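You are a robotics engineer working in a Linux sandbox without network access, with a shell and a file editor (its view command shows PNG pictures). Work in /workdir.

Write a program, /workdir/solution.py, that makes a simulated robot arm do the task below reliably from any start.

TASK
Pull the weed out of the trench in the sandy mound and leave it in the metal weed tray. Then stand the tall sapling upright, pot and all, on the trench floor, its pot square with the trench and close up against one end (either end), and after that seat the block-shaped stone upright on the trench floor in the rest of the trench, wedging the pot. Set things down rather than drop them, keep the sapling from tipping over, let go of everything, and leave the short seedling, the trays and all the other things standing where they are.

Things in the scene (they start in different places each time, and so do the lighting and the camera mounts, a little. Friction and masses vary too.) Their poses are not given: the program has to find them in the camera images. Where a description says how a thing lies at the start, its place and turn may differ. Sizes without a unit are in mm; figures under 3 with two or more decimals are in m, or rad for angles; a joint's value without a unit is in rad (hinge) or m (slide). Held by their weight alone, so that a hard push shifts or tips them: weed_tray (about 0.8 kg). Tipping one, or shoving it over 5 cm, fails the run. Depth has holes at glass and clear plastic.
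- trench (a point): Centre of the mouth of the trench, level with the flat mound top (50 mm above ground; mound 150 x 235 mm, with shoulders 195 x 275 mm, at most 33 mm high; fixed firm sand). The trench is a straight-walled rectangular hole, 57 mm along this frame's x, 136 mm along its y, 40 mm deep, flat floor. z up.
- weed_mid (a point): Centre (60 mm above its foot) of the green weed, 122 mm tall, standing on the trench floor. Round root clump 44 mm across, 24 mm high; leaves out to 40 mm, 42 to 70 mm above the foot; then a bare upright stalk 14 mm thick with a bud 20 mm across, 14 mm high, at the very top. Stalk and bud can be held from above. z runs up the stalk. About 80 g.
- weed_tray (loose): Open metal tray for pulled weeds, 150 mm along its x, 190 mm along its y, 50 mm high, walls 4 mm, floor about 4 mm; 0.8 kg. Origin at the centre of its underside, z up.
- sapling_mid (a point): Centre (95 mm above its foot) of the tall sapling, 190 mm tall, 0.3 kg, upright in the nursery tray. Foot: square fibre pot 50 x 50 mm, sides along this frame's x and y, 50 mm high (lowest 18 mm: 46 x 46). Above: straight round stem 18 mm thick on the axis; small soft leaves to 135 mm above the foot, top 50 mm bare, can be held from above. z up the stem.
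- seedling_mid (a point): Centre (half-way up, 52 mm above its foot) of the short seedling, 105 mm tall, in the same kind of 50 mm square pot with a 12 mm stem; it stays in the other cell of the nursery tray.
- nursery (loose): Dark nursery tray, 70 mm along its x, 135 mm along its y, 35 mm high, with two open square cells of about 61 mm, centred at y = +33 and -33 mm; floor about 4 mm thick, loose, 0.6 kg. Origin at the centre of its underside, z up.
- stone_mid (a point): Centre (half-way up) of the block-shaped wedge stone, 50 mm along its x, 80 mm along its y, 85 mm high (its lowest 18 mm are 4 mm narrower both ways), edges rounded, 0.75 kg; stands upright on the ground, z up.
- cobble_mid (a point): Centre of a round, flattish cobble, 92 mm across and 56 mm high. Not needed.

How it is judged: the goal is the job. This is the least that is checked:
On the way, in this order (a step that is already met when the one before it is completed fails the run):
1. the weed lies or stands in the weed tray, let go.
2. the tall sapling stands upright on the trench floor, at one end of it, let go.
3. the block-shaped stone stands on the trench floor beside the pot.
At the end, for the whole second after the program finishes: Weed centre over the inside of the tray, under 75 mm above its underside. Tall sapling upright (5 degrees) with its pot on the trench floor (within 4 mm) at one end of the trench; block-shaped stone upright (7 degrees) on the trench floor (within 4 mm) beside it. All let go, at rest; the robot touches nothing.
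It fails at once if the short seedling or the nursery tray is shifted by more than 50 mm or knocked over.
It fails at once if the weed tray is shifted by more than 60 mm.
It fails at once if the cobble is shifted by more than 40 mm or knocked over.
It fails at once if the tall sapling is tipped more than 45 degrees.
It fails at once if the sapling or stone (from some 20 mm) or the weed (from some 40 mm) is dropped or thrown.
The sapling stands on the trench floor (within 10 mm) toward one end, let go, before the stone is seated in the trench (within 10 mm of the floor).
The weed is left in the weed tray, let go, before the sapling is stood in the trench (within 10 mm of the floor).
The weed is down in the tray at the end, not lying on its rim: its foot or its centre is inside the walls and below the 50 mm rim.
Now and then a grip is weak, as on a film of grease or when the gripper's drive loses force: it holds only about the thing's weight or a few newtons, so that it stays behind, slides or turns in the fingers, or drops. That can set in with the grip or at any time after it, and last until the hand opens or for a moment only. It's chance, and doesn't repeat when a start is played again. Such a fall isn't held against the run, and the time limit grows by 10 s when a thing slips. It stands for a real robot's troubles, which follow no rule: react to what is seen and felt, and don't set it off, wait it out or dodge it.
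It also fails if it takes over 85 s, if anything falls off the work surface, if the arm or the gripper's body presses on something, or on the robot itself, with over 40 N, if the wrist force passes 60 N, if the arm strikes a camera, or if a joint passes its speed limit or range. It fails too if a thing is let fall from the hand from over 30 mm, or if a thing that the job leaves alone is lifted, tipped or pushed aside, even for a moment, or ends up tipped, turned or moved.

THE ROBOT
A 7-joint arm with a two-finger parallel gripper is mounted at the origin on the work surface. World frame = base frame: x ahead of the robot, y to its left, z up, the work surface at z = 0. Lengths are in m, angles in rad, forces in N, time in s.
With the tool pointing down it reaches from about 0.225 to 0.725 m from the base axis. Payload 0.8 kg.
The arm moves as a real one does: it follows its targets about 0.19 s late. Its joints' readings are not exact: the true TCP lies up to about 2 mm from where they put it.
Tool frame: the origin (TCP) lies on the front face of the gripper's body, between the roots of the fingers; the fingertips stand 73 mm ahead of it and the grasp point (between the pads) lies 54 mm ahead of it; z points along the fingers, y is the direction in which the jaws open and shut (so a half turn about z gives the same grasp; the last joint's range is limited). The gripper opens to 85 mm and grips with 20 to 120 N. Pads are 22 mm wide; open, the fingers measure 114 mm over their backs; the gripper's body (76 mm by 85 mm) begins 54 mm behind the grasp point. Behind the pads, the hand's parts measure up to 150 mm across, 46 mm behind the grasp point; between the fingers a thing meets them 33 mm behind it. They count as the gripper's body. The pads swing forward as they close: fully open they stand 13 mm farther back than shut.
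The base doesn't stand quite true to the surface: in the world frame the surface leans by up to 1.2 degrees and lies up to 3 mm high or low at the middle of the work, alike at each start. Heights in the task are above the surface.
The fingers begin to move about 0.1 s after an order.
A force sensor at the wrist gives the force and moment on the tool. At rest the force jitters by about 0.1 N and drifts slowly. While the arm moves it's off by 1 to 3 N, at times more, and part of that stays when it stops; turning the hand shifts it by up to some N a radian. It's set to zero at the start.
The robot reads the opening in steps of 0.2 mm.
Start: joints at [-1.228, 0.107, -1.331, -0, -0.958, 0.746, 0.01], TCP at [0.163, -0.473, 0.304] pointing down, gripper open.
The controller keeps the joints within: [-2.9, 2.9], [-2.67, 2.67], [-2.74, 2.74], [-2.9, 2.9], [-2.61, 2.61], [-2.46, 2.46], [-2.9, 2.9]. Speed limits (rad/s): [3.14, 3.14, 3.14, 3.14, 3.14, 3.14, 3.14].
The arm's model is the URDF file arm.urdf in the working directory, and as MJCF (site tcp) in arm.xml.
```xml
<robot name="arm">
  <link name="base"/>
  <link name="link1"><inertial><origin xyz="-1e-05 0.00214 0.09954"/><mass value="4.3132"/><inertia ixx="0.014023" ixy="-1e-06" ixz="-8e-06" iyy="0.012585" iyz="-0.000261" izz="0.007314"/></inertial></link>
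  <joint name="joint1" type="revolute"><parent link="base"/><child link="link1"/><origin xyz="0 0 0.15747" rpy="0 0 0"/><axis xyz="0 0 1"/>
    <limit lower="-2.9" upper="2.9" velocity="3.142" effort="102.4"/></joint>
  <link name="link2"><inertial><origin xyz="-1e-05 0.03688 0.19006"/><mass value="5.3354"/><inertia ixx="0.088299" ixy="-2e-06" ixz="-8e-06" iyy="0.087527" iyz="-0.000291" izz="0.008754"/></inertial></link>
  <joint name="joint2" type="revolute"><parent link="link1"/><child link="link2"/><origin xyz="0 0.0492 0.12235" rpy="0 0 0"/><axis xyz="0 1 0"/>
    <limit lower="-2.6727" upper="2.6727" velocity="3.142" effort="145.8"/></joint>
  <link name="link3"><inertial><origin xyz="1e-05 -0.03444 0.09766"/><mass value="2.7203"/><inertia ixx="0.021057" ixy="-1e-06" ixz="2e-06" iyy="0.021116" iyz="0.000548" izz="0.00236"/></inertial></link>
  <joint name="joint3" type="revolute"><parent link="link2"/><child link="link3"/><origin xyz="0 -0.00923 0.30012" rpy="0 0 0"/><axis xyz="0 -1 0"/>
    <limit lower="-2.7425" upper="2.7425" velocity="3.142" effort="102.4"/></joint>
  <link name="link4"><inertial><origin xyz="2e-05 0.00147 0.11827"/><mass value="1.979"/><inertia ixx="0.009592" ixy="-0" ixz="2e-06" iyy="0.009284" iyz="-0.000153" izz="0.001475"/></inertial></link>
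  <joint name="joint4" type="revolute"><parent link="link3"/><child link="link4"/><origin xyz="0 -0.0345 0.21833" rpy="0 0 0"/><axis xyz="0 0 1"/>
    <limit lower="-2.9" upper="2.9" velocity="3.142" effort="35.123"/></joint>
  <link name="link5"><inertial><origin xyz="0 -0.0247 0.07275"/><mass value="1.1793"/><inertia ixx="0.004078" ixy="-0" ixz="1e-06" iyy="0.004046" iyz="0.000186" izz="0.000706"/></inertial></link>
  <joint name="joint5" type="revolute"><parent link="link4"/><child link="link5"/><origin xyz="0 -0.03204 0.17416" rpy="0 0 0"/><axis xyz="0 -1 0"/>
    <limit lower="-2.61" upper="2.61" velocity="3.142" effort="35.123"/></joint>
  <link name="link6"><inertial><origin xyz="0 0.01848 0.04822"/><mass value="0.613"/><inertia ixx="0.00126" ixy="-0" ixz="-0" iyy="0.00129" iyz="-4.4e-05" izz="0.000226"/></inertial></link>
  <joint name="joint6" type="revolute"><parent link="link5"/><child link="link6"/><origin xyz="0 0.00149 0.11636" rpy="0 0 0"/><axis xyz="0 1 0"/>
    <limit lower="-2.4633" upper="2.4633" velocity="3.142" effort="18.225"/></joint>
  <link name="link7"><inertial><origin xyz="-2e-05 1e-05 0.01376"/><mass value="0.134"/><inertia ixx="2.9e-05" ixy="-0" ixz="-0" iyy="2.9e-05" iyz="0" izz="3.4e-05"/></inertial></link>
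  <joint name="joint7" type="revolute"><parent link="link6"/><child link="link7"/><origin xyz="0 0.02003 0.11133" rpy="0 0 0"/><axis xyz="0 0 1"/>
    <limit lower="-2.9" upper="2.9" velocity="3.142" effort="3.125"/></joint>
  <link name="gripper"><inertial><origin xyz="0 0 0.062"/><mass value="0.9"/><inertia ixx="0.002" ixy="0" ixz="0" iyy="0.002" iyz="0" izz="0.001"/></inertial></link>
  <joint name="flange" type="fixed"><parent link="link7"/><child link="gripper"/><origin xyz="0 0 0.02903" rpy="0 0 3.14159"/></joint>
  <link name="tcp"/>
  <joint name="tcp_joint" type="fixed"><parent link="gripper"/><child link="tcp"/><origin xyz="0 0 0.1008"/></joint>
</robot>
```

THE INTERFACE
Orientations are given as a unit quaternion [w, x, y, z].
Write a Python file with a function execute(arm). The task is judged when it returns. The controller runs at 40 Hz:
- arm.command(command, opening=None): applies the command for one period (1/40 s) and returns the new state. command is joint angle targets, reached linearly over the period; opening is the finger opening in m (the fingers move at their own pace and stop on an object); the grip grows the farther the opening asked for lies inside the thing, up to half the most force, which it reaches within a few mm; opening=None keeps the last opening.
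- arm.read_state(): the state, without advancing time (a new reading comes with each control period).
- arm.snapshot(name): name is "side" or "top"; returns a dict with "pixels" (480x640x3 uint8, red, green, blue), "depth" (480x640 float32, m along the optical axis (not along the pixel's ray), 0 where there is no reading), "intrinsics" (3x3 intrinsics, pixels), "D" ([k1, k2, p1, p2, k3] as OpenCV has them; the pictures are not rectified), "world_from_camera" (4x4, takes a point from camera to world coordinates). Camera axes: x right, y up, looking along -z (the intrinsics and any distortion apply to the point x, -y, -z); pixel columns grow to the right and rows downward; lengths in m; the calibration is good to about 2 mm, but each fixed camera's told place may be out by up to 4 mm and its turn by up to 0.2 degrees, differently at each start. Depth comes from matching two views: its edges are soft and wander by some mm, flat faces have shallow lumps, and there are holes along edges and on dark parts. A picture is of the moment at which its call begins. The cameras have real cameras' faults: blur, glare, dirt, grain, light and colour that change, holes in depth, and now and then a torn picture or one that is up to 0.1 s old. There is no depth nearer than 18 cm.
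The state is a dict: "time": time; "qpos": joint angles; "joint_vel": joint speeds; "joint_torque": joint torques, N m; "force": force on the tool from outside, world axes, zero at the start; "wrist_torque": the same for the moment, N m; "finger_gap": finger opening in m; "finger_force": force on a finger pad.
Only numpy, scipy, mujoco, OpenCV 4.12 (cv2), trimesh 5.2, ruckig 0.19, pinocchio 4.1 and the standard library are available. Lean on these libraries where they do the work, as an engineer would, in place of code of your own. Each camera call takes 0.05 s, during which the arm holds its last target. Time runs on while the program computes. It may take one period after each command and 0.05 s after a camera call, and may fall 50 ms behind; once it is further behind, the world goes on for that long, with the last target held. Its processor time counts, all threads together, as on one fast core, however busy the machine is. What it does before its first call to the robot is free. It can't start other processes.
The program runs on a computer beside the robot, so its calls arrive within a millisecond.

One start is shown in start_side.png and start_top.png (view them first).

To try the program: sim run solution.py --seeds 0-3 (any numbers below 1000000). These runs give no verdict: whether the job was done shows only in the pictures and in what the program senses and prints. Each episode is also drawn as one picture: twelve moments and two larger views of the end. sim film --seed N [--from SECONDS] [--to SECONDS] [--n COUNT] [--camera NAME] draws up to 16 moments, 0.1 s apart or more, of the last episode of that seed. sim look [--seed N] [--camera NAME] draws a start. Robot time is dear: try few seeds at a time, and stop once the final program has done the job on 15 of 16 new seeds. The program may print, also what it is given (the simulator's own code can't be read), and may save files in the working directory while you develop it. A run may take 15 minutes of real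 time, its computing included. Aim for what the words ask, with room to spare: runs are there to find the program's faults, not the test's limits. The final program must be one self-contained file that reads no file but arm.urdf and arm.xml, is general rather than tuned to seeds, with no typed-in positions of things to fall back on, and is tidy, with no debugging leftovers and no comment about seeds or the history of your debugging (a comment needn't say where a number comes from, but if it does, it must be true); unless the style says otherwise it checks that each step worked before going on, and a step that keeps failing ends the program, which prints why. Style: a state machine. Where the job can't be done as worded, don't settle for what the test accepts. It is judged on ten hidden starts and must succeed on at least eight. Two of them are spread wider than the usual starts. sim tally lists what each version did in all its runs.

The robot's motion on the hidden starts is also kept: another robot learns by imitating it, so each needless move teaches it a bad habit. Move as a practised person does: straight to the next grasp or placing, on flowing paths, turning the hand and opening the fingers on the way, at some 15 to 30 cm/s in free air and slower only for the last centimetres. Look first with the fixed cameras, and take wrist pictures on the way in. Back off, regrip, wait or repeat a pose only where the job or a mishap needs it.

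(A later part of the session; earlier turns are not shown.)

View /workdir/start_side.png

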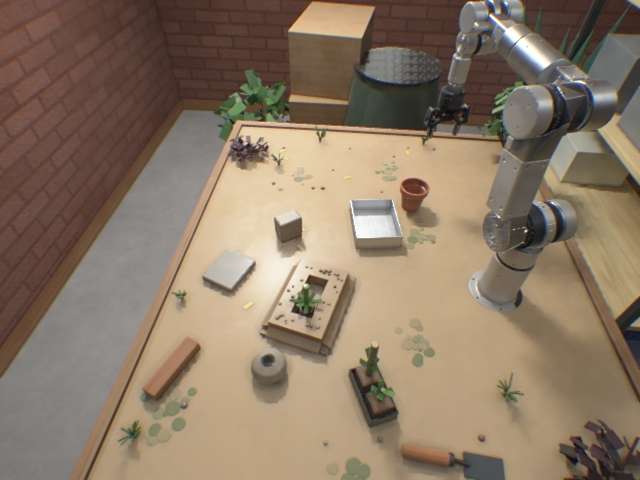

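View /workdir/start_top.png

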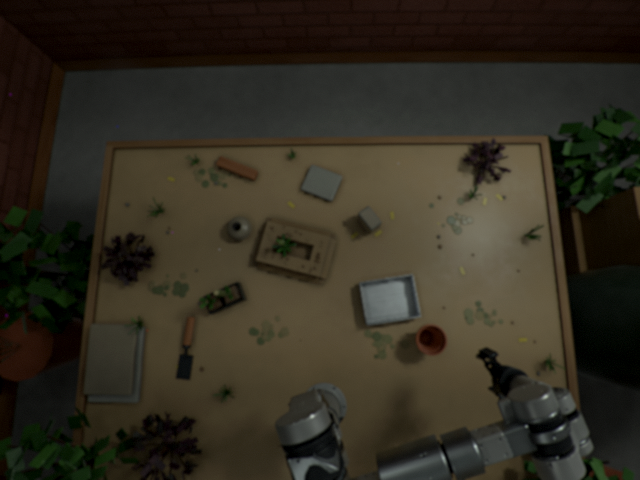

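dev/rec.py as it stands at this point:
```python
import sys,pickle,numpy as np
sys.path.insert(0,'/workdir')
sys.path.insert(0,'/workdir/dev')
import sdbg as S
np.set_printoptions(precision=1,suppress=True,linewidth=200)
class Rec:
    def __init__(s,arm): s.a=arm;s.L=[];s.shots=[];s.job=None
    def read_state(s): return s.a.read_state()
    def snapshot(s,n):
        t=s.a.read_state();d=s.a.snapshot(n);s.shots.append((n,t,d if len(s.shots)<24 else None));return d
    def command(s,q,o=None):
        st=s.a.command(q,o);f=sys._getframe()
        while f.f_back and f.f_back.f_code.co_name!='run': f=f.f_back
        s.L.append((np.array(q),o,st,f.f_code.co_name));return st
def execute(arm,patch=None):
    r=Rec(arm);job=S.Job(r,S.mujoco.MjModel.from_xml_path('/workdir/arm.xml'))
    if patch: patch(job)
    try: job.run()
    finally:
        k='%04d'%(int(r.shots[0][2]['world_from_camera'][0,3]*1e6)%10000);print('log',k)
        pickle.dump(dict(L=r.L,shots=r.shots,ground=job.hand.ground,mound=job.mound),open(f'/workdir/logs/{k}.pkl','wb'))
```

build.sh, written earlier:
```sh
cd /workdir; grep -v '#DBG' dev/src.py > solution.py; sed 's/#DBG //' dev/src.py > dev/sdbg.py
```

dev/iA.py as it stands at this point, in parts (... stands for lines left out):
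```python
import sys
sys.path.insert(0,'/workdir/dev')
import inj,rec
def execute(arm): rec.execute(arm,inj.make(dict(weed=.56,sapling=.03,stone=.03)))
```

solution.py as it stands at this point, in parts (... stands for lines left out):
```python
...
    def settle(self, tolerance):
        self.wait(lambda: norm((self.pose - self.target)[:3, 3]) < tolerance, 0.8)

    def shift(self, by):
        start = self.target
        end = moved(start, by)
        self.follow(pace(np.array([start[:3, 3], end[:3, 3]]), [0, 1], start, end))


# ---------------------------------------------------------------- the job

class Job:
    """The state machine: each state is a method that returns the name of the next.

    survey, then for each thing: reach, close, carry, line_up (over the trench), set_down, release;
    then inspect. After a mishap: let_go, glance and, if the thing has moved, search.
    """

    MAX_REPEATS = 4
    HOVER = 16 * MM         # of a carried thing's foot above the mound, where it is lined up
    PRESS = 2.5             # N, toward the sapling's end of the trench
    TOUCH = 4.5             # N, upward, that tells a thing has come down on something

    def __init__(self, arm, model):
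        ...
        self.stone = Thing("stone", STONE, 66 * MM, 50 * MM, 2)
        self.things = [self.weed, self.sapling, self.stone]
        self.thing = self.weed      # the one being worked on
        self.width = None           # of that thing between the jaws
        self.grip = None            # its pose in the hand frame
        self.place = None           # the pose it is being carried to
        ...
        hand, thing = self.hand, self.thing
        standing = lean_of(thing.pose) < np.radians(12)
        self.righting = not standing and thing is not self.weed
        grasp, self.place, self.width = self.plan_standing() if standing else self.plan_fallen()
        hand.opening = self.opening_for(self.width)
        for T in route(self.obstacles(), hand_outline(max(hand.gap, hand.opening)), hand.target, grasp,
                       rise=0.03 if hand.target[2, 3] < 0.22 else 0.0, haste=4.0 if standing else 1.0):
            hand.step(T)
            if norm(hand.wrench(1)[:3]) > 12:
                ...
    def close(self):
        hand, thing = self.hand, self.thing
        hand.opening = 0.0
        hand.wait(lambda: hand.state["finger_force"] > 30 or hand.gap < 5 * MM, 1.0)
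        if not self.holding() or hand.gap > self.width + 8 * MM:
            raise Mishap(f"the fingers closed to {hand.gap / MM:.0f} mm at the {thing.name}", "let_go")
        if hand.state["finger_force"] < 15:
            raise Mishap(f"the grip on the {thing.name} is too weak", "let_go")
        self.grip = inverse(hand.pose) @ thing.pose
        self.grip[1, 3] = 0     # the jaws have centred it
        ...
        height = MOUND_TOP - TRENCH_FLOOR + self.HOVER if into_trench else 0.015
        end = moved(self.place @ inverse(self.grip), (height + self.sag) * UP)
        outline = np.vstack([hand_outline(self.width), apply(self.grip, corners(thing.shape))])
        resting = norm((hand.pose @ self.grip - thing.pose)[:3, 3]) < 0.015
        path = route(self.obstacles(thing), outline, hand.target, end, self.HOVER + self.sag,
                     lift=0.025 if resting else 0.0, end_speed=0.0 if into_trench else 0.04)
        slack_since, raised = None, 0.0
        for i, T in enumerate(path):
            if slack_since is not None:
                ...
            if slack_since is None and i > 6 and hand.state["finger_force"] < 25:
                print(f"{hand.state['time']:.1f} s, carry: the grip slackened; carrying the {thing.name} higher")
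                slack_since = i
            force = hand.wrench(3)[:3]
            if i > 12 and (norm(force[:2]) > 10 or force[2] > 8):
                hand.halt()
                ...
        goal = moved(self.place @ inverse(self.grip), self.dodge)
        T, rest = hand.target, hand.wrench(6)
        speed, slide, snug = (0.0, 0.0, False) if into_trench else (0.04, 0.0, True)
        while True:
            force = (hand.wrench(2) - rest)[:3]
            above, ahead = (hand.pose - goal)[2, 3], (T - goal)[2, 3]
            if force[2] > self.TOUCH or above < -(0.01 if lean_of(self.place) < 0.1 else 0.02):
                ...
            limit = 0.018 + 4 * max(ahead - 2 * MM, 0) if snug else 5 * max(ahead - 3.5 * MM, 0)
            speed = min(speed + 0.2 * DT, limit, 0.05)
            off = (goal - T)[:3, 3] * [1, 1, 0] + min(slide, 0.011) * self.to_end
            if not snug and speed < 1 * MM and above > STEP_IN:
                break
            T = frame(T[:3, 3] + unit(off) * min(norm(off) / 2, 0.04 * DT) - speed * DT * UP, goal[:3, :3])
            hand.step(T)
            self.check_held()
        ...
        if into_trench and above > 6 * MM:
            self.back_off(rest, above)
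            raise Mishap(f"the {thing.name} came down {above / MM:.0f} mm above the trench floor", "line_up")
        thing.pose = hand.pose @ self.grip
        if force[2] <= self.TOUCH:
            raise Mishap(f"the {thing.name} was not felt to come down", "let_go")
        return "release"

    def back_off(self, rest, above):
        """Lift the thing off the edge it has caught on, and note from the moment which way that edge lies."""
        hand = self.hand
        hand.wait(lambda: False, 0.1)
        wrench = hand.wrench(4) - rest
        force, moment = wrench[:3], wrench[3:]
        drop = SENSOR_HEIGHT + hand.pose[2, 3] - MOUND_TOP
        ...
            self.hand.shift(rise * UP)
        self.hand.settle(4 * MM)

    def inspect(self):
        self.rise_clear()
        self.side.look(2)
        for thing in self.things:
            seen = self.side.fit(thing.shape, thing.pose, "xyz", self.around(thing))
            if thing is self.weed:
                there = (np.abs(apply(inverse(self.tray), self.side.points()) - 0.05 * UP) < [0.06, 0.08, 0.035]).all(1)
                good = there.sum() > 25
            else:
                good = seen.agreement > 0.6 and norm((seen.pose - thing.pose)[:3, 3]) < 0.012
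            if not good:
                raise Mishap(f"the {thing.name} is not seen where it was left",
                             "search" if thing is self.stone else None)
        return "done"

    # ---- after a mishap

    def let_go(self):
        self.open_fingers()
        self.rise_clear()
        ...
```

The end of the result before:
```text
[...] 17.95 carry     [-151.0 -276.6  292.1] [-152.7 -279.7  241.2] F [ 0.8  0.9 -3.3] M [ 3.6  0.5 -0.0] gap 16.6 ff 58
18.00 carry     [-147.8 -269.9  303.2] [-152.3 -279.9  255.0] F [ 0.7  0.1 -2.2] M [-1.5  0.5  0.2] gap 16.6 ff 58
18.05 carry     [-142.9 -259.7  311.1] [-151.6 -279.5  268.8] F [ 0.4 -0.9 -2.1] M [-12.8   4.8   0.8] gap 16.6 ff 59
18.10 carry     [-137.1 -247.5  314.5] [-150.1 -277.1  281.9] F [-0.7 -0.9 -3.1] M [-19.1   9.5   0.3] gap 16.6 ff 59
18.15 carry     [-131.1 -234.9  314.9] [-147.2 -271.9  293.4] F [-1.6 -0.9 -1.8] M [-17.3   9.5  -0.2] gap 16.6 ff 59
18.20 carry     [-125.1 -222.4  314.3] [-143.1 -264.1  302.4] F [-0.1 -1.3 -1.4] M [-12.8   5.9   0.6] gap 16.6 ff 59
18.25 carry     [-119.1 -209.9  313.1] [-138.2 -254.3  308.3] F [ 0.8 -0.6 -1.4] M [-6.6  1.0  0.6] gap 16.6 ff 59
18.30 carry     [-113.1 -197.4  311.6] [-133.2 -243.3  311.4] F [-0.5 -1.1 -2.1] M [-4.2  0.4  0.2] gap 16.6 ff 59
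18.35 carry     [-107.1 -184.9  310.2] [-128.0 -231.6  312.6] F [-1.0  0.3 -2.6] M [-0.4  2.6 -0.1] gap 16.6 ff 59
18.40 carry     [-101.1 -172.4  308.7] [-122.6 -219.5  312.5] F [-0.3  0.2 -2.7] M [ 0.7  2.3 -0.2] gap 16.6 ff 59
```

```bash
cd /workdir; python - <<'E'
s=open('dev/src.py').read()
def rep(a,b):
    global s
    assert a in s,a
    s=s.replace(a,b)
a=s.index("        slack_since, raised = None, 0.0");b=s.index("            force = hand.wrench(3)[:3]")
s=s[:a]+'''        slack, slid_at, raised = 0, None, 0.0
        for i, T in enumerate(path):
            if slid_at is not None:
                raised = 0.015 * smoothstep((i - slid_at) * DT / 0.3)
            hand.step(moved(T, raised * UP))
            self.check_held()
            if hand.state["finger_force"] < self.FIRM_GRIP and i > 4:
                slack += 1
            elif slack:
                print(f"{hand.state['time']:.1f} s, carry: the grip slackened for a moment; the {thing.name} may hang lower")
                slack, slid_at = 0, slid_at or i
            if slack >= 3 and norm((hand.pose - self.grasp)[:3, 3]) < 0.012:
                hand.halt()
                raise Mishap(f"the grip is too weak to lift the {thing.name}", "regrip")
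'''+s[b:]
rep('''        resting = norm((hand.pose @ self.grip - thing.pose)[:3, 3]) < 0.015
''','''        resting = norm((hand.pose - self.grasp)[:3, 3]) < 0.012
''')
rep('''        if hand.state["finger_force"] < 15:
            raise Mishap(f"the grip on the {thing.name} is too weak", "let_go")''','''        if hand.state["finger_force"] < self.FIRM_GRIP:
            raise Mishap(f"the grip on the {thing.name} is too weak", "regrip")''')
rep('hand.state["finger_force"] > 30 or hand.gap < 5 * MM, 1.0)','hand.state["finger_force"] > self.FIRM_GRIP or hand.gap < 5 * MM, 0.8)')
rep("    TOUCH = 4.5 ","    FIRM_GRIP = 25          # N on a pad\n    TOUCH = 4.5 ")
rep("MAX_REPEATS = 4","MAX_REPEATS = 5")
rep("        grasp, self.place, self.width = self.plan","        self.grasp, self.place, self.width = self.plan")
rep("hand.target, grasp,\n","hand.target, self.grasp,\n")
rep("        self.width = None ","        self.grasp = None           # the hand's pose for picking it up\n        self.width = None ")
rep("# of that thing between the jaws","# its width between the jaws")
rep('''    def let_go(self):''','''    def regrip(self):
        """Let the thing back down the little that it has risen, and open the fingers for a fresh grip."""
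        hand = self.hand
        for T in hand.line_to(self.grasp):
            hand.step(T)
            self.check_held()
            if hand.wrench(2)[2] > self.TOUCH:
                break
        hand.wait(lambda: hand.pose[2, 3] < self.grasp[2, 3] + 3 * MM or hand.wrench(2)[2] > self.TOUCH, 0.5)
        self.check_held()
        self.open_fingers()
        return "close"

    def let_go(self):''')
a=s.index("    def shift(");b=s.index("# ---------------------------------------------------------------- the job")
s=s[:a]+'''    def line_to(self, end):
        start = self.target
        return pace(np.array([start[:3, 3], end[:3, 3]]), [0, 1], start, end)

    def shift(self, by):
        self.follow(self.line_to(moved(self.target, by)))


'''+s[b:]
rep('''        while True:
            force = (hand.wrench(2) - rest)[:3]''','''        for _ in range(int(6 / DT)):
            force = (hand.wrench(2) - rest)[:3]''')
rep('''            if not snug and speed < 1 * MM and above > STEP_IN:
                break
''','')
rep('''        thing.pose = hand.pose @ self.grip
''','''        thing.pose = hand.pose @ self.grip
        thing.pose[2, 3] = self.place[2, 3]
''')
rep('''        hand.wait(lambda: False, 0.1)
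''','''        for _ in range(4):
            hand.hold()
''')
a=s.index("    def inspect(");b=s.index("    # ---- after a mishap")
s=s[:a]+'''    def inspect(self):
        self.rise_clear()
        self.side.look(2)
        in_tray = np.abs(apply(inverse(self.tray), self.side.points()) - 0.05 * UP) < [0.06, 0.08, 0.035]
        if in_tray.all(1).sum() < 25:
            raise Mishap("the weed is not seen in the tray")
        for thing, resume in ((self.sapling, None), (self.stone, "search")):
            seen = self.side.fit(thing.shape, thing.pose, "xyz", self.around(thing))
            #DBG print(thing.name, (inverse(self.goal(thing)) @ seen.pose)[:3, 3] / MM, "%.2f" % seen.agreement)
            if seen.agreement < 0.6 or abs(seen.pose[2, 3] - TRENCH_FLOOR) > 7 * MM:
                raise Mishap(f"the {thing.name} is not seen standing on the trench floor", resume)
        return "done"

'''+s[b:]
rep("After a mishap: let_go, glance and, if the thing has moved, search.","After a mishap: regrip, or let_go, glance and, if the thing has moved, search.")
open('dev/src.py','w').write(s)
E
sh dev/build.sh
cat > dev/iE.py <<'E'
import sys
sys.path.insert(0,'/workdir/dev')
import rec,numpy as np
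S=rec.S
def patch(job):
    arm=job.arm;cmd=arm.command;todo={'weed':9,'sapling':9,'stone':9};st={'o':None}
    def command(q,o=None):
        f=sys._getframe()
        while f.f_back and f.f_back.f_code.co_name!='run': f=f.f_back
        if f.f_code.co_name=='carry' and f.f_locals.get('i',0)>=todo.get(job.thing.name,999):
            del todo[job.thing.name];st['o']=job.width+.0005;print('INJECT weak')
        if o>0: st['o']=None
        return cmd(q,o if st['o'] is None else st['o'])
    arm.command=command
def execute(arm): rec.execute(arm,patch)
E
sim run dev/iE.py --seeds 12-13
```

```bash
cd /workdir; sed -n '/^class Hand/,$p' solution.py; awk 'length>120{print FILENAME": "FNR}' solution.py; wc -l solution.py
```

```text
seed 12: ran (18.91 s, 1.83 s of it while the program computed)
  peaks (forces smoothed over 0.04 s; joint_speed as a share of its limit): {'wrist_N': 7.02, 'joint_speed': 0.25}
  printed:
    INJECT weak
    5.6 s, carry: the grip is too weak to lift the weed
    weed down -0.1 slid -0.3 [ 0.2 -0.4  4.9] 9.05
    INJECT weak
    15.9 s, line_up: cannot make out the sapling in the hand
    16.2 s, line_up: cannot make out the sapling in the hand
    16.5 s, line_up: cannot make out the sapling in the hand
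    16.8 s, line_up: cannot make out the sapling in the hand
    17.1 s, line_up: cannot make out the sapling in the hand
    17.4 s, line_up: cannot make out the sapling in the hand
    Giving up: cannot make out the sapling in the hand
    log 2344
seed 13: ran (29.24 s, 0.82 s of it while the program computed)
  peaks (forces smoothed over 0.04 s; joint_speed as a share of its limit): {'wrist_N': 10.51, 'joint_speed': 0.47}
  printed:
    INJECT weak
    5.3 s, carry: the grip is too weak to lift the weed
    weed down -0.6 slid -0.8 [-0.2 -0.7  5.2] 8.9667
    INJECT weak
    13.4 s, carry: the grip is too weak to lift the sapling
    sapling [-3.4  0.8  1.9] 0.92 [ 0.1  1.  -0. ]
    sapling down 1.0 slid 4.5 [-0.2  2.8  4.6] 19.1667
    INJECT weak
    22.3 s, carry: the grip is too weak to lift the stone
    stone [-1.9 -6.4  1.7] 0.98 [ 0.4 -0.1 -0. ]
    stone down 1.8 slid 2.6 [0.1 2.6 5.4] 26.8167
    sapling [-0.9  0.2  3.2] 0.97
    stone [ 0.6 -1.3  1.8] 1.00
    Job done in 27.8 s
    log 6988
seed 12 drawn, picture: /workdir/pics/film_40_12.png
seed 13 drawn, picture: /workdir/pics/film_40_13.png
2 run
```

```text
class Hand:
    """The arm, driven by hand poses in the ground frame."""

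    POSTURE_WEIGHT = np.array([0, 1, 1, 3, 1, 1, 0.0])
    AT_EASE = np.array([2.0, 1.6, 2.5, 2.1, 2.1, 2.1, 2.75])
    MAX_JOINT_STEP = 2.4 * DT

    def __init__(self, arm, model):
        self.arm, self.model, self.data = arm, model, mujoco.MjData(model)
        self.state = arm.read_state()
        self.q = self.state["qpos"].copy()
        self.posture = self.q.copy()
        self.ground = np.eye(4)
        self.opening = 0.085
        self.wrenches = deque(maxlen=8)

    def forward(self, q):
        self.data.qpos[:] = q
        mujoco.mj_kinematics(self.model, self.data)
        return frame(self.data.site_xpos[0], self.data.site_xmat[0].reshape(3, 3))

    def solve(self, T, q, rounds=3):
        """Joint angles for hand pose T near q, with the spare joint spent on keeping the posture."""
        goal = self.ground @ T @ inverse(TOOL_FROM_HAND)
        J = np.zeros((6, 7))
        for _ in range(rounds):
            tool = self.forward(q)
            mujoco.mj_comPos(self.model, self.data)
            mujoco.mj_jacSite(self.model, self.data, J[:3], J[3:], 0)
            error = np.r_[goal[:3, 3] - tool[:3, 3], rotvec(goal[:3, :3] @ tool[:3, :3].T)]
            pull = 0.05 * self.POSTURE_WEIGHT * (self.posture - q)
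            step = pull + J.T @ np.linalg.solve(J @ J.T + 1e-5 * np.eye(6), error - J @ pull)
            q = q + step * min(1, 0.3 / (np.abs(step).max() + 1e-9))
            q = np.clip(q, self.model.jnt_range[:, 0] + 0.05, self.model.jnt_range[:, 1] - 0.05)
        return q

    def can_pass(self, *poses):
        """Whether the hand can go through these poses with the joints at ease and the wrist never straight."""
        q, u = self.q, np.linspace(0, 1, 16)[1:]
        for start, end in zip((self.target,) + poses, poses):
            for share, R in zip(u, turning(start, end, u).as_matrix()):
                T = frame(start[:3, 3] + share * (end - start)[:3, 3], R)
                q = self.solve(T, q, 6)
                if norm(self.pose_at(q) - T) > 3 * MM or (np.abs(q) > self.AT_EASE).any() or q[5] - q[4] < 0.4:
                    return False
        return True

    def pose_at(self, q):
        return inverse(self.ground) @ self.forward(q) @ TOOL_FROM_HAND

    @property
    def pose(self):
        return self.pose_at(self.state["qpos"])

    @property
    def target(self):
        return self.pose_at(self.q)

    @property
    def gap(self):
        return self.state["finger_gap"]

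    @property
    def speed(self):
        return norm((self.pose_at(self.state["qpos"] + DT * self.state["joint_vel"]) - self.pose)[:3, 3]) / DT

    def wrench(self, count):
        """Force and moment on the tool, averaged over the last readings."""
        return np.mean(list(self.wrenches)[-count:], 0)

    def hold(self):
        self.state = self.arm.command(self.q, self.opening)
        self.wrenches.append(np.r_[self.state["force"], self.state["wrist_torque"]])

    def step(self, T):
        """Go to pose T in one period, or in as many as the joints' speeds need."""
        goal = self.solve(T, self.q)
        for self.q in np.linspace(self.q, goal, int(np.abs(goal - self.q).max() / self.MAX_JOINT_STEP) + 2)[1:]:
            self.hold()

    def follow(self, poses):
        for T in poses:
            self.step(T)

    def halt(self):
        """Give up the lead that the target has on the arm."""
        self.q = self.state["qpos"].copy()
        self.hold()

    def wait(self, done, limit):
        for _ in range(int(limit / DT)):
            self.hold()
            if done():
                return True
        return False

    def settle(self, tolerance):
        self.wait(lambda: norm((self.pose - self.target)[:3, 3]) < tolerance, 0.8)

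    def line_to(self, end):
        start = self.target
        return pace(np.array([start[:3, 3], end[:3, 3]]), [0, 1], start, end)

    def shift(self, by):
        self.follow(self.line_to(moved(self.target, by)))


# ---------------------------------------------------------------- the job

class Job:
    """The state machine: each state is a method that returns the name of the next.

    survey, then for each thing: reach, close, carry, line_up (over the trench), set_down, release;
    then inspect. After a mishap: regrip, or let_go, glance and, if the thing has moved, search.
    """

    MAX_REPEATS = 5
    HOVER = 16 * MM         # of a carried thing's foot above the mound, where it is lined up
    PRESS = 2.5             # N, toward the sapling's end of the trench
    FIRM_GRIP = 25          # N on a pad
    TOUCH = 4.5             # N, upward, that tells a thing has come down on something

    def __init__(self, arm, model):
        self.arm = arm
        self.hand = Hand(arm, model)
        self.weed = Thing("weed", WEED + LEAVES, 106 * MM, 20 * MM, 8)
        self.sapling = Thing("sapling", SAPLING, 165 * MM, 18 * MM, 4)
        self.stone = Thing("stone", STONE, 66 * MM, 50 * MM, 2)
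        self.things = [self.weed, self.sapling, self.stone]
        self.thing = self.weed      # the one being worked on
        self.grasp = None           # the hand's pose for picking it up
        self.width = None           # its width between the jaws
        self.grip = None            # its pose in the hand frame
        self.place = None           # the pose it is being carried to
        self.righting = False       # whether that is only to stand it up again after a fall
        self.sag = 0.0              # how much lower than `grip` it may hang after a slip
        self.dodge = np.zeros(3)    # shift away from an edge on which it has caught

    def run(self):
        state, mishaps = "survey", Counter()
        while state != "done":
            try:
                state = getattr(self, state)()
            except Mishap as mishap:
                mishaps[state, self.thing] += 1
                print(f"{self.hand.state['time']:.1f} s, {state}: {mishap}")
                if mishap.resume is None or mishaps[state, self.thing] > self.MAX_REPEATS:
                    print(f"Giving up: {mishap}")
                    return
                state = mishap.resume
        print(f"Job done in {self.hand.state['time']:.1f} s")

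    # ---- what is where

    def survey(self):
        self.side, self.top = self.cameras = [Camera(self.arm, name) for name in ("side", "top")]
        self.hand.ground = mean_pose([c.ground for c in self.cameras])

        # Shift the two cameras so that they agree on where the mound is.
        rough = HeightMap(self.cameras).find("mound", MOUND, True, 0.06, 0.4)
        mounds = [c.fit(MOUND, rough, "xyzw").pose for c in self.cameras]
        self.mound = mean_pose(mounds)
        self.mound[2, 3] = 0
        for camera, T in zip(self.cameras, mounds):
            camera.pose = moved(camera.pose, (self.mound - T)[:3, 3])
        self.heights = heights = HeightMap(self.cameras)

        weed = upright([*heights.stem("weed", heights.near(self.mound, 0.07), 0.1), TRENCH_FLOOR])
        self.weed.pose = self.measure("weed", WEED, weed, "xy", [(MOUND, self.mound)])
        elsewhere = ~heights.near(self.mound, 0.12)
        stem = upright([*heights.stem("sapling", elsewhere, 0.15), TRAY_FLOOR])
        nursery = heights.find("nursery", FULL_NURSERY, heights.near(stem, 0.05), 0.06, 0.5)
        self.nursery = self.measure("nursery", FULL_NURSERY, nursery, "xyw")
        self.sapling.pose = self.measure("sapling", SAPLING, frame(stem[:3, 3], self.nursery[:3, :3]), "xy",
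                                         [(NURSERY, self.nursery)])
        elsewhere &= ~heights.near(self.nursery, 0.06)
        self.tray = self.measure("weed tray", TRAY, heights.find("weed tray", TRAY, elsewhere, 0.05, 0.8), "xyw")
        self.stone.pose = self.measure("stone", STONE, heights.find("stone", STONE, elsewhere, 0.12, 0.4), "xyw")

        # The map keeps what stays; the three things are drawn in for each move, wherever they then are.
        for thing, radius in zip(self.things, (0.055, 0.04, 0.06)):
            heights.cut(thing.pose, radius)
        heights.despeckle()
        for fixture in self.fixtures():
            heights.add(*fixture)

        # The sapling goes to the end farther from the stone, out of the stone's way.
        self.to_end = self.mound[:3, 1] * np.sign(self.mound[:3, 1] @ (self.mound - self.stone.pose)[:3, 3])
        return "reach"

    def measure(self, name, shape, T, free, around=()):
        """The mean of the poses found by the cameras that see the shape well."""
        fits = [c.fit(shape, T, free, around) for c in self.cameras]
        best = max(f.agreement for f in fits)
        if best < 0.5:
            raise Mishap(f"the {name} does not look as it should", "survey")
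        return mean_pose([f.pose for f in fits if f.agreement > best - 0.25])

    def fixtures(self):
        return [(MOUND, self.mound), (TRAY, self.tray), (NURSERY, self.nursery)]

    def around(self, thing):
        return self.fixtures() + [(t.shape, t.pose) for t in self.things if t is not thing]

    def obstacles(self, without=None):
        heights = copy(self.heights)
        for thing in self.things:
            if thing is not without:
                heights.add(thing.shape, thing.pose)
        return heights

    def goal(self, thing):
        """Where the thing is to be lowered; pot and stone go in with room on all sides, and slide from there."""
        if thing is self.weed:
            return moved(self.tray, TRAY_FLOOR * UP)
        along = (TRENCH_LENGTH - POT_SIZE) / 2 - 3.5 * MM if thing is self.sapling else -POT_SIZE / 2
        return moved(self.mound, along * self.to_end + TRENCH_FLOOR * UP)

    def in_place(self, thing):
        if thing is self.weed:
            foot, middle = apply(inverse(self.tray) @ thing.pose, np.outer([0.012, 0.06], UP))
            return (np.abs(middle) < [0.068, 0.088, 0.073]).all() and (np.abs(foot) < [0.071, 0.091, 0.045]).all()
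        off = (thing.pose - self.goal(thing))[:3, 3]
        along = off @ self.to_end
        at_end = 1 * MM < along < 10 * MM if thing is self.sapling else abs(along) < 12 * MM
        return at_end and norm(off - along * self.to_end) < 7 * MM and lean_of(thing.pose) < np.radians(5)

    # ---- choosing a grasp

    @staticmethod
    def opening_for(width):
        return min(width + 28 * MM, 85 * MM)

    def plan_standing(self):
        """From above, with the grasp and the place that ask for the least turning of the wrist."""
        thing = self.thing
        turns = [upright([0, 0, 0], 2 * np.pi * k / thing.symmetry) for k in range(thing.symmetry)]
        hold = upright(thing.grip_height * UP, np.pi / 2)

        def effort(option):
            angles = np.array([wrist_angle(T @ hold) for T in option])
            turning_needed = np.abs(np.diff(angles, prepend=wrist_angle(self.hand.target))).sum()
            return turning_needed + 0.2 * np.abs(angles).sum() + 9 * (np.abs(angles).max() > 2.6)

        here, there = min(((thing.pose @ a, self.goal(thing) @ b) for a, b in product(turns, turns)), key=effort)
        return here @ hold, there @ inverse(here) @ thing.pose, thing.grip_width

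    def plan_fallen(self):
        """Across the thing's axis. The weed is then laid in the tray; the others are first stood up on the ground."""
        thing, heights = self.thing, self.obstacles(self.thing)
        for grasp, width in self.fallen_grasps():
            clear = heights.clear_heights(hand_outline(self.opening_for(width)), grasp[None, :2, 3],
                                          [grasp[:3, :3]], 3 * MM)[0]
            if clear > grasp[2, 3] + 2 * MM or not self.hand.can_pass(grasp):
                continue
            places = self.lying_places(grasp) if thing is self.weed else self.standing_places(grasp, heights)
            for place in islice(places, 6):
                there = place @ inverse(thing.pose) @ grasp
                if self.hand.can_pass(grasp, moved(grasp, 0.1 * UP), moved(there, 0.08 * UP), there):
                    return grasp, place, width
        raise Mishap(f"the {thing.name} has fallen where the hand cannot take it")

    def fallen_grasps(self):
        """Hand poses and widths to try, best first; tilting the hand toward the thing's top shares out the righting."""
        thing, T = self.thing, self.thing.pose
        lean, jaws = lean_of(T), unit(np.cross(UP, T[:3, 2]))
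        if thing is self.weed:
            holds, tilts = [(100, 20), (80, 14), (12, 44), (45, 14)], [0]
        elif thing is self.sapling:
            holds, tilts = [(150, 18), (165, 18), (120, 18), (90, 18)], [0.3, 0]
        else:
            level = np.abs(T[2, :2]).argmin()
            jaws = T[:3, level] * np.sign(T[:3, level] @ jaws)
            holds, tilts = [(66, (50, 80)[level])], [0.8, 0.55, 0.3]
        tilts = [lean] if lean < 0.45 else [min(lean, tilt) for tilt in tilts]
        for shallow, (height, width), tilt, flip in product((0, 12 * MM), holds, tilts, SIDES):
            back = rot((tilt - lean) * jaws) @ T[:3, 2]
            point = apply(T, height * MM * UP)
            if thing is self.stone or tilt == lean:     # keep the thing's top off the palm
                point += back * max(0, ((apply(T, corners(thing.shape)) - point) @ back).max() - 26 * MM)
            point += back * max(shallow, 21 * MM - point[2]) / back[2]
            yield frame(point, np.column_stack([np.cross(flip * jaws, back), flip * jaws, back])), width * MM

    def lying_places(self, grasp):
        """Poses for the weed as it leans now, along the middle of the tray."""
        T = self.weed.pose
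        middle = self.goal(self.weed)[:3, 3]
        turn = wrap(yaw_of(self.tray) + np.pi / 2 - yaw_of(grasp), np.pi)
        for angle in (turn, turn - np.copysign(np.pi, turn)):
            R = rot(angle * UP) @ T[:3, :3]
            lowest = (corners(WEED) @ R[2]).min()
            yield frame(middle - R[:, 2] * [1, 1, 0] * self.weed.height / 2 - lowest * UP, R)

    def standing_places(self, grasp, heights):
        """Upright poses on free ground, nearest first, with the tilted hand coming in from left or right."""
        grip = inverse(grasp) @ self.thing.pose
        wrist_side = inverse(grip)[:3, 2]
        room = cv2.distanceTransform((cv2.medianBlur(heights.z, 3) < 0.012).astype(np.uint8), cv2.DIST_L2, 3)
        spots = heights.XY[::6, ::6][room[::6, ::6] * heights.CELL > 0.065]
        spots = spots[(np.abs(norm(spots, axis=1) - 0.47) < 0.13) & (np.abs(spots[:, 1]) < 0.8 * spots[:, 0] + 0.1)]
        for (x, y), side in product(sorted(spots, key=lambda spot: norm(spot - self.thing.pose[:2, 3])), SIDES):
            place = upright([x, y, 0], np.arctan2(y, x) + side * 1.8 - np.arctan2(wrist_side[1], wrist_side[0]))
            hand = place @ inverse(grip)
            if heights.clear_heights(hand_outline(0.085), hand[None, :2, 3], [hand[:3, :3]])[0] < hand[2, 3] - 8 * MM:
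                yield place

    # ---- picking, carrying and placing

    def reach(self):
        hand, thing = self.hand, self.thing
        standing = lean_of(thing.pose) < np.radians(12)
        self.righting = not standing and thing is not self.weed
        self.grasp, self.place, self.width = self.plan_standing() if standing else self.plan_fallen()
        hand.opening = self.opening_for(self.width)
        for T in route(self.obstacles(), hand_outline(max(hand.gap, hand.opening)), hand.target, self.grasp,
                       rise=0.03 if hand.target[2, 3] < 0.22 else 0.0, haste=4.0 if standing else 1.0):
            hand.step(T)
            if norm(hand.wrench(1)[:3]) > 12:
                hand.halt()
                raise Mishap(f"the hand bumped into something on its way to the {thing.name}", "let_go")
        hand.settle(5 * MM)
        return "close"

    def close(self):
        hand, thing = self.hand, self.thing
        hand.opening = 0.0
        hand.wait(lambda: hand.state["finger_force"] > self.FIRM_GRIP or hand.gap < 5 * MM, 0.8)
        if not self.holding() or hand.gap > self.width + 8 * MM:
            raise Mishap(f"the fingers closed to {hand.gap / MM:.0f} mm at the {thing.name}", "let_go")
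        if hand.state["finger_force"] < self.FIRM_GRIP:
            raise Mishap(f"the grip on the {thing.name} is too weak", "regrip")
        self.grip = inverse(hand.pose) @ thing.pose
        self.grip[1, 3] = 0     # the jaws have centred it
        self.sag, self.dodge = 0.0, np.zeros(3)
        return "carry"

    def holding(self):
        return self.hand.gap > self.width - 10 * MM

    def check_held(self):
        if not self.holding():
            raise Mishap(f"the {self.thing.name} slipped out", "let_go")

    def carry(self):
        hand, thing = self.hand, self.thing
        into_trench = thing is not self.weed and not self.righting
        height = MOUND_TOP - TRENCH_FLOOR + self.HOVER if into_trench else 0.015
        end = moved(self.place @ inverse(self.grip), (height + self.sag) * UP)
        outline = np.vstack([hand_outline(self.width), apply(self.grip, corners(thing.shape))])
        resting = norm((hand.pose - self.grasp)[:3, 3]) < 0.012
        path = route(self.obstacles(thing), outline, hand.target, end, self.HOVER + self.sag,
                     lift=0.025 if resting else 0.0, end_speed=0.0 if into_trench else 0.04)
        slack, slid_at, raised = 0, None, 0.0
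        for i, T in enumerate(path):
            if slid_at is not None:
                raised = 0.015 * smoothstep((i - slid_at) * DT / 0.3)
            hand.step(moved(T, raised * UP))
            self.check_held()
            if hand.state["finger_force"] < self.FIRM_GRIP and i > 4:
                slack += 1
            elif slack:
                print(f"{hand.state['time']:.1f} s, carry: the grip slackened for a moment; the {thing.name} may hang lower")
                slack, slid_at = 0, slid_at or i
            if slack >= 3 and norm((hand.pose - self.grasp)[:3, 3]) < 0.012:
                hand.halt()
                raise Mishap(f"the grip is too weak to lift the {thing.name}", "regrip")
            force = hand.wrench(3)[:3]
            if i > 12 and (norm(force[:2]) > 10 or force[2] > 8):
                hand.halt()
                hand.shift(0.02 * UP + 0.005 * unit(force))
                self.sag += 0.02
                raise Mishap(f"the {thing.name} bumped into something", "carry")
        self.sag += raised
        return "line_up" if into_trench else "set_down"

    def line_up(self):
        """Measure the held thing against the trench in one camera, so that the camera's own error drops out."""
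        hand, thing = self.hand, self.thing
        hand.wait(lambda: hand.speed < 0.02, 0.6)
        before = hand.pose
        self.side.look(2)
        hand.hold()
        self.check_held()
        at = mean_pose([before, hand.pose])
        expected = at @ self.grip

        def fit(slide=0.0, swing=0.0):
            start = at @ frame(-slide * UP, rot([0, swing, 0])) @ self.grip
            return self.side.fit(thing.shape, start, "xyzv", self.around(thing), axes=at[:3, :3])

        seen = fit()
        if self.sag or seen.agreement < 0.85:
            seen = max((fit(*guess) for guess in product((0, 0.014, 0.028), (0, -0.15, 0.15, -0.35, 0.35))),
                       key=lambda f: f.gain)
        if seen.agreement < 0.6:
            raise Mishap(f"cannot make out the {thing.name} in the hand", "line_up")
        T = seen.pose
        swung = norm(rotvec(T[:3, :3] @ expected[:3, :3].T)) > np.radians(3.5 if thing is self.sapling else 5)
        if not swung:
            # A turn this small is the camera's noise: keep only where the thing's lower part is.
            T = frame(apply(T, 0.035 * UP) - 0.035 * expected[:3, 2], expected[:3, :3])
        self.grip, self.sag = inverse(at) @ T, 0.0
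        if lean_of(T) > np.radians(3) or norm((T - self.place)[:2, 3]) > 0.015 or T[2, 3] < MOUND_TOP + 3 * MM:
            raise Mishap(f"the {thing.name} has moved in the fingers", "carry")
        return "set_down"

    def set_down(self):
        """Lower the thing until it is felt to stand; in the trench, first press it toward the sapling's end."""
        hand, thing = self.hand, self.thing
        into_trench = thing is not self.weed and not self.righting
        goal = moved(self.place @ inverse(self.grip), self.dodge)
        T, rest = hand.target, hand.wrench(6)
        speed, slide, snug = (0.0, 0.0, False) if into_trench else (0.04, 0.0, True)
        for _ in range(int(6 / DT)):
            force = (hand.wrench(2) - rest)[:3]
            above, ahead = (hand.pose - goal)[2, 3], (T - goal)[2, 3]
            if force[2] > self.TOUCH or above < -(0.01 if lean_of(self.place) < 0.1 else 0.02):
                break
            if into_trench and above < STEP_IN:
                press = -force @ self.to_end
                slide += DT * np.clip(0.008 * (self.PRESS - press), -0.015, 0.015)
                if not snug and (press > 0.6 * self.PRESS or slide > 0.011):
                    snug, slide = True, (hand.pose - goal)[:3, 3] @ self.to_end + 1 * MM
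            limit = 0.018 + 4 * max(ahead - 2 * MM, 0) if snug else 5 * max(ahead - 3.5 * MM, 0)
            speed = min(speed + 0.2 * DT, limit, 0.05)
            off = (goal - T)[:3, 3] * [1, 1, 0] + min(slide, 0.011) * self.to_end
            T = frame(T[:3, 3] + unit(off) * min(norm(off) / 2, 0.04 * DT) - speed * DT * UP, goal[:3, :3])
            hand.step(T)
            self.check_held()
        hand.halt()
        if into_trench and above > 6 * MM:
            self.back_off(rest, above)
            raise Mishap(f"the {thing.name} came down {above / MM:.0f} mm above the trench floor", "line_up")
        thing.pose = hand.pose @ self.grip
        thing.pose[2, 3] = self.place[2, 3]
        if force[2] <= self.TOUCH:
            raise Mishap(f"the {thing.name} was not felt to come down", "let_go")
        return "release"

    def back_off(self, rest, above):
        """Lift the thing off the edge it has caught on, and note from the moment which way that edge lies."""
        hand = self.hand
        for _ in range(4):
            hand.hold()
        wrench = hand.wrench(4) - rest
        force, moment = wrench[:3], wrench[3:]
        drop = SENSOR_HEIGHT + hand.pose[2, 3] - MOUND_TOP
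        edge = np.array([-moment[1] - drop * force[0], moment[0] - drop * force[1], 0]) / max(force[2], 1)
        if above > STEP_IN - 4 * MM and norm(edge) > 8 * MM:
            self.dodge -= 3 * MM * unit(edge)
        hand.shift((MOUND_TOP - TRENCH_FLOOR + self.HOVER - above) * UP)

    def release(self):
        if self.righting:
            return "let_go"
        self.open_fingers()
        return self.next_thing()

    def open_fingers(self):
        hand = self.hand
        hand.opening = self.opening_for(self.width)
        if not hand.wait(lambda: hand.gap > min(self.width + 10 * MM, 0.083), 1.0):
            raise Mishap("the fingers do not open", "let_go")

    def next_thing(self):
        if self.thing is self.stone:
            return "inspect"
        self.thing = self.things[self.things.index(self.thing) + 1]
        return "reach"

    def rise_clear(self):
        """Lift the open hand until the fingertips are above the thing."""
        top = apply(self.thing.pose, corners(self.thing.shape))[:, 2].max()
        rise = top + 0.045 - self.hand.target[2, 3]
        if rise > 2 * MM:
            self.hand.shift(rise * UP)
        self.hand.settle(4 * MM)

    def inspect(self):
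        self.rise_clear()
        self.side.look(2)
        in_tray = np.abs(apply(inverse(self.tray), self.side.points()) - 0.05 * UP) < [0.06, 0.08, 0.035]
        if in_tray.all(1).sum() < 25:
            raise Mishap("the weed is not seen in the tray")
        for thing, resume in ((self.sapling, None), (self.stone, "search")):
            seen = self.side.fit(thing.shape, thing.pose, "xyz", self.around(thing))
            if seen.agreement < 0.6 or abs(seen.pose[2, 3] - TRENCH_FLOOR) > 7 * MM:
                raise Mishap(f"the {thing.name} is not seen standing on the trench floor", resume)
        return "done"

    # ---- after a mishap

    def regrip(self):
        """Let the thing back down the little that it has risen, and open the fingers for a fresh grip."""
        hand = self.hand
        for T in hand.line_to(self.grasp):
            hand.step(T)
            self.check_held()
            if hand.wrench(2)[2] > self.TOUCH:
                break
        hand.wait(lambda: hand.pose[2, 3] < self.grasp[2, 3] + 3 * MM or hand.wrench(2)[2] > self.TOUCH, 0.5)
        self.check_held()
        self.open_fingers()
        return "close"

    def let_go(self):
        self.open_fingers()
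        self.rise_clear()
        return "glance"

    def glance(self):
        """See, without moving, whether the thing stands where it last stood."""
        thing = self.thing
        if self.righting or lean_of(thing.pose) > 0.1:
            return "search"
        self.side.look(3)
        seen = self.side.fit(thing.shape, thing.pose, "xyzuv", self.around(thing))
        turn = norm(rotvec(seen.pose[:3, :3] @ thing.pose[:3, :3].T))
        if seen.agreement < 0.7 or norm((seen.pose - thing.pose)[:3, 3]) > 10 * MM or turn > 0.1:
            return "search"
        thing.pose = self.side.fit(thing.shape, thing.pose, "xy", self.around(thing)).pose
        return self.next_thing() if self.in_place(thing) else "reach"

    def search(self):
        """Swing the arm out of both cameras' view and find the thing, however it lies."""
        hand, thing = self.hand, self.thing
        way = max(bearing(hand.target) - 0.7, -1.25)
        aside = upright([0.4 * np.cos(way), 0.4 * np.sin(way), 0.27], way)
        hand.follow(route(self.obstacles(), hand_outline(hand.opening), hand.target, aside))
        hand.settle(0.01)
        for camera in self.cameras:
            camera.look(3)
        P = self.obstacles(thing).newcomer(self.cameras)
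        if len(P) < 40:
            raise Mishap(f"cannot find the {thing.name}", "search")
        around = self.around(thing)

        def refine(T, free="xyzuvw"):
            fits = [c.fit(thing.shape, T, free, around) for c in self.cameras]
            gain = sum(f.gain for f in fits)
            best = max(fits, key=lambda f: f.gain)
            agree = [f.pose for f in fits if f.gain > 0.25 * best.gain and f.agreement > best.agreement - 0.2]
            return Fit(mean_pose(agree or [best.pose]), best.agreement, gain)

        guesses = sorted((refine(T) for T in resting_guesses(thing, P)), key=lambda f: -f.gain)
        found = max((refine(refine(f.pose).pose) for f in guesses[:3]), key=lambda f: f.gain)
        if thing is self.stone and lean_of(found.pose) > 0.8:
            turned_over = found.pose @ frame(thing.height * UP, rot([np.pi, 0, 0]))
            found = max(found, refine(turned_over), key=lambda f: f.gain - 99 * (lean_of(f.pose) > 2.3))
        support = np.median(self.heights.z[self.heights.near(found.pose, 0.015)])
        if lean_of(found.pose) < np.radians(7) and abs(found.pose[2, 3] - support) < 0.012:
            found = refine(upright([*found.pose[:2, 3], support], yaw_of(found.pose)), "xyw")
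        if found.agreement < 0.5:
            raise Mishap(f"cannot make out how the {thing.name} lies", "search")
        thing.pose = found.pose
        if not self.in_place(thing):
            return "reach"
        return "done" if thing is self.stone else self.next_thing()


def execute(arm):
    Job(arm, mujoco.MjModel.from_xml_path("arm.xml")).run()
solution.py: 868
1068 solution.py
```

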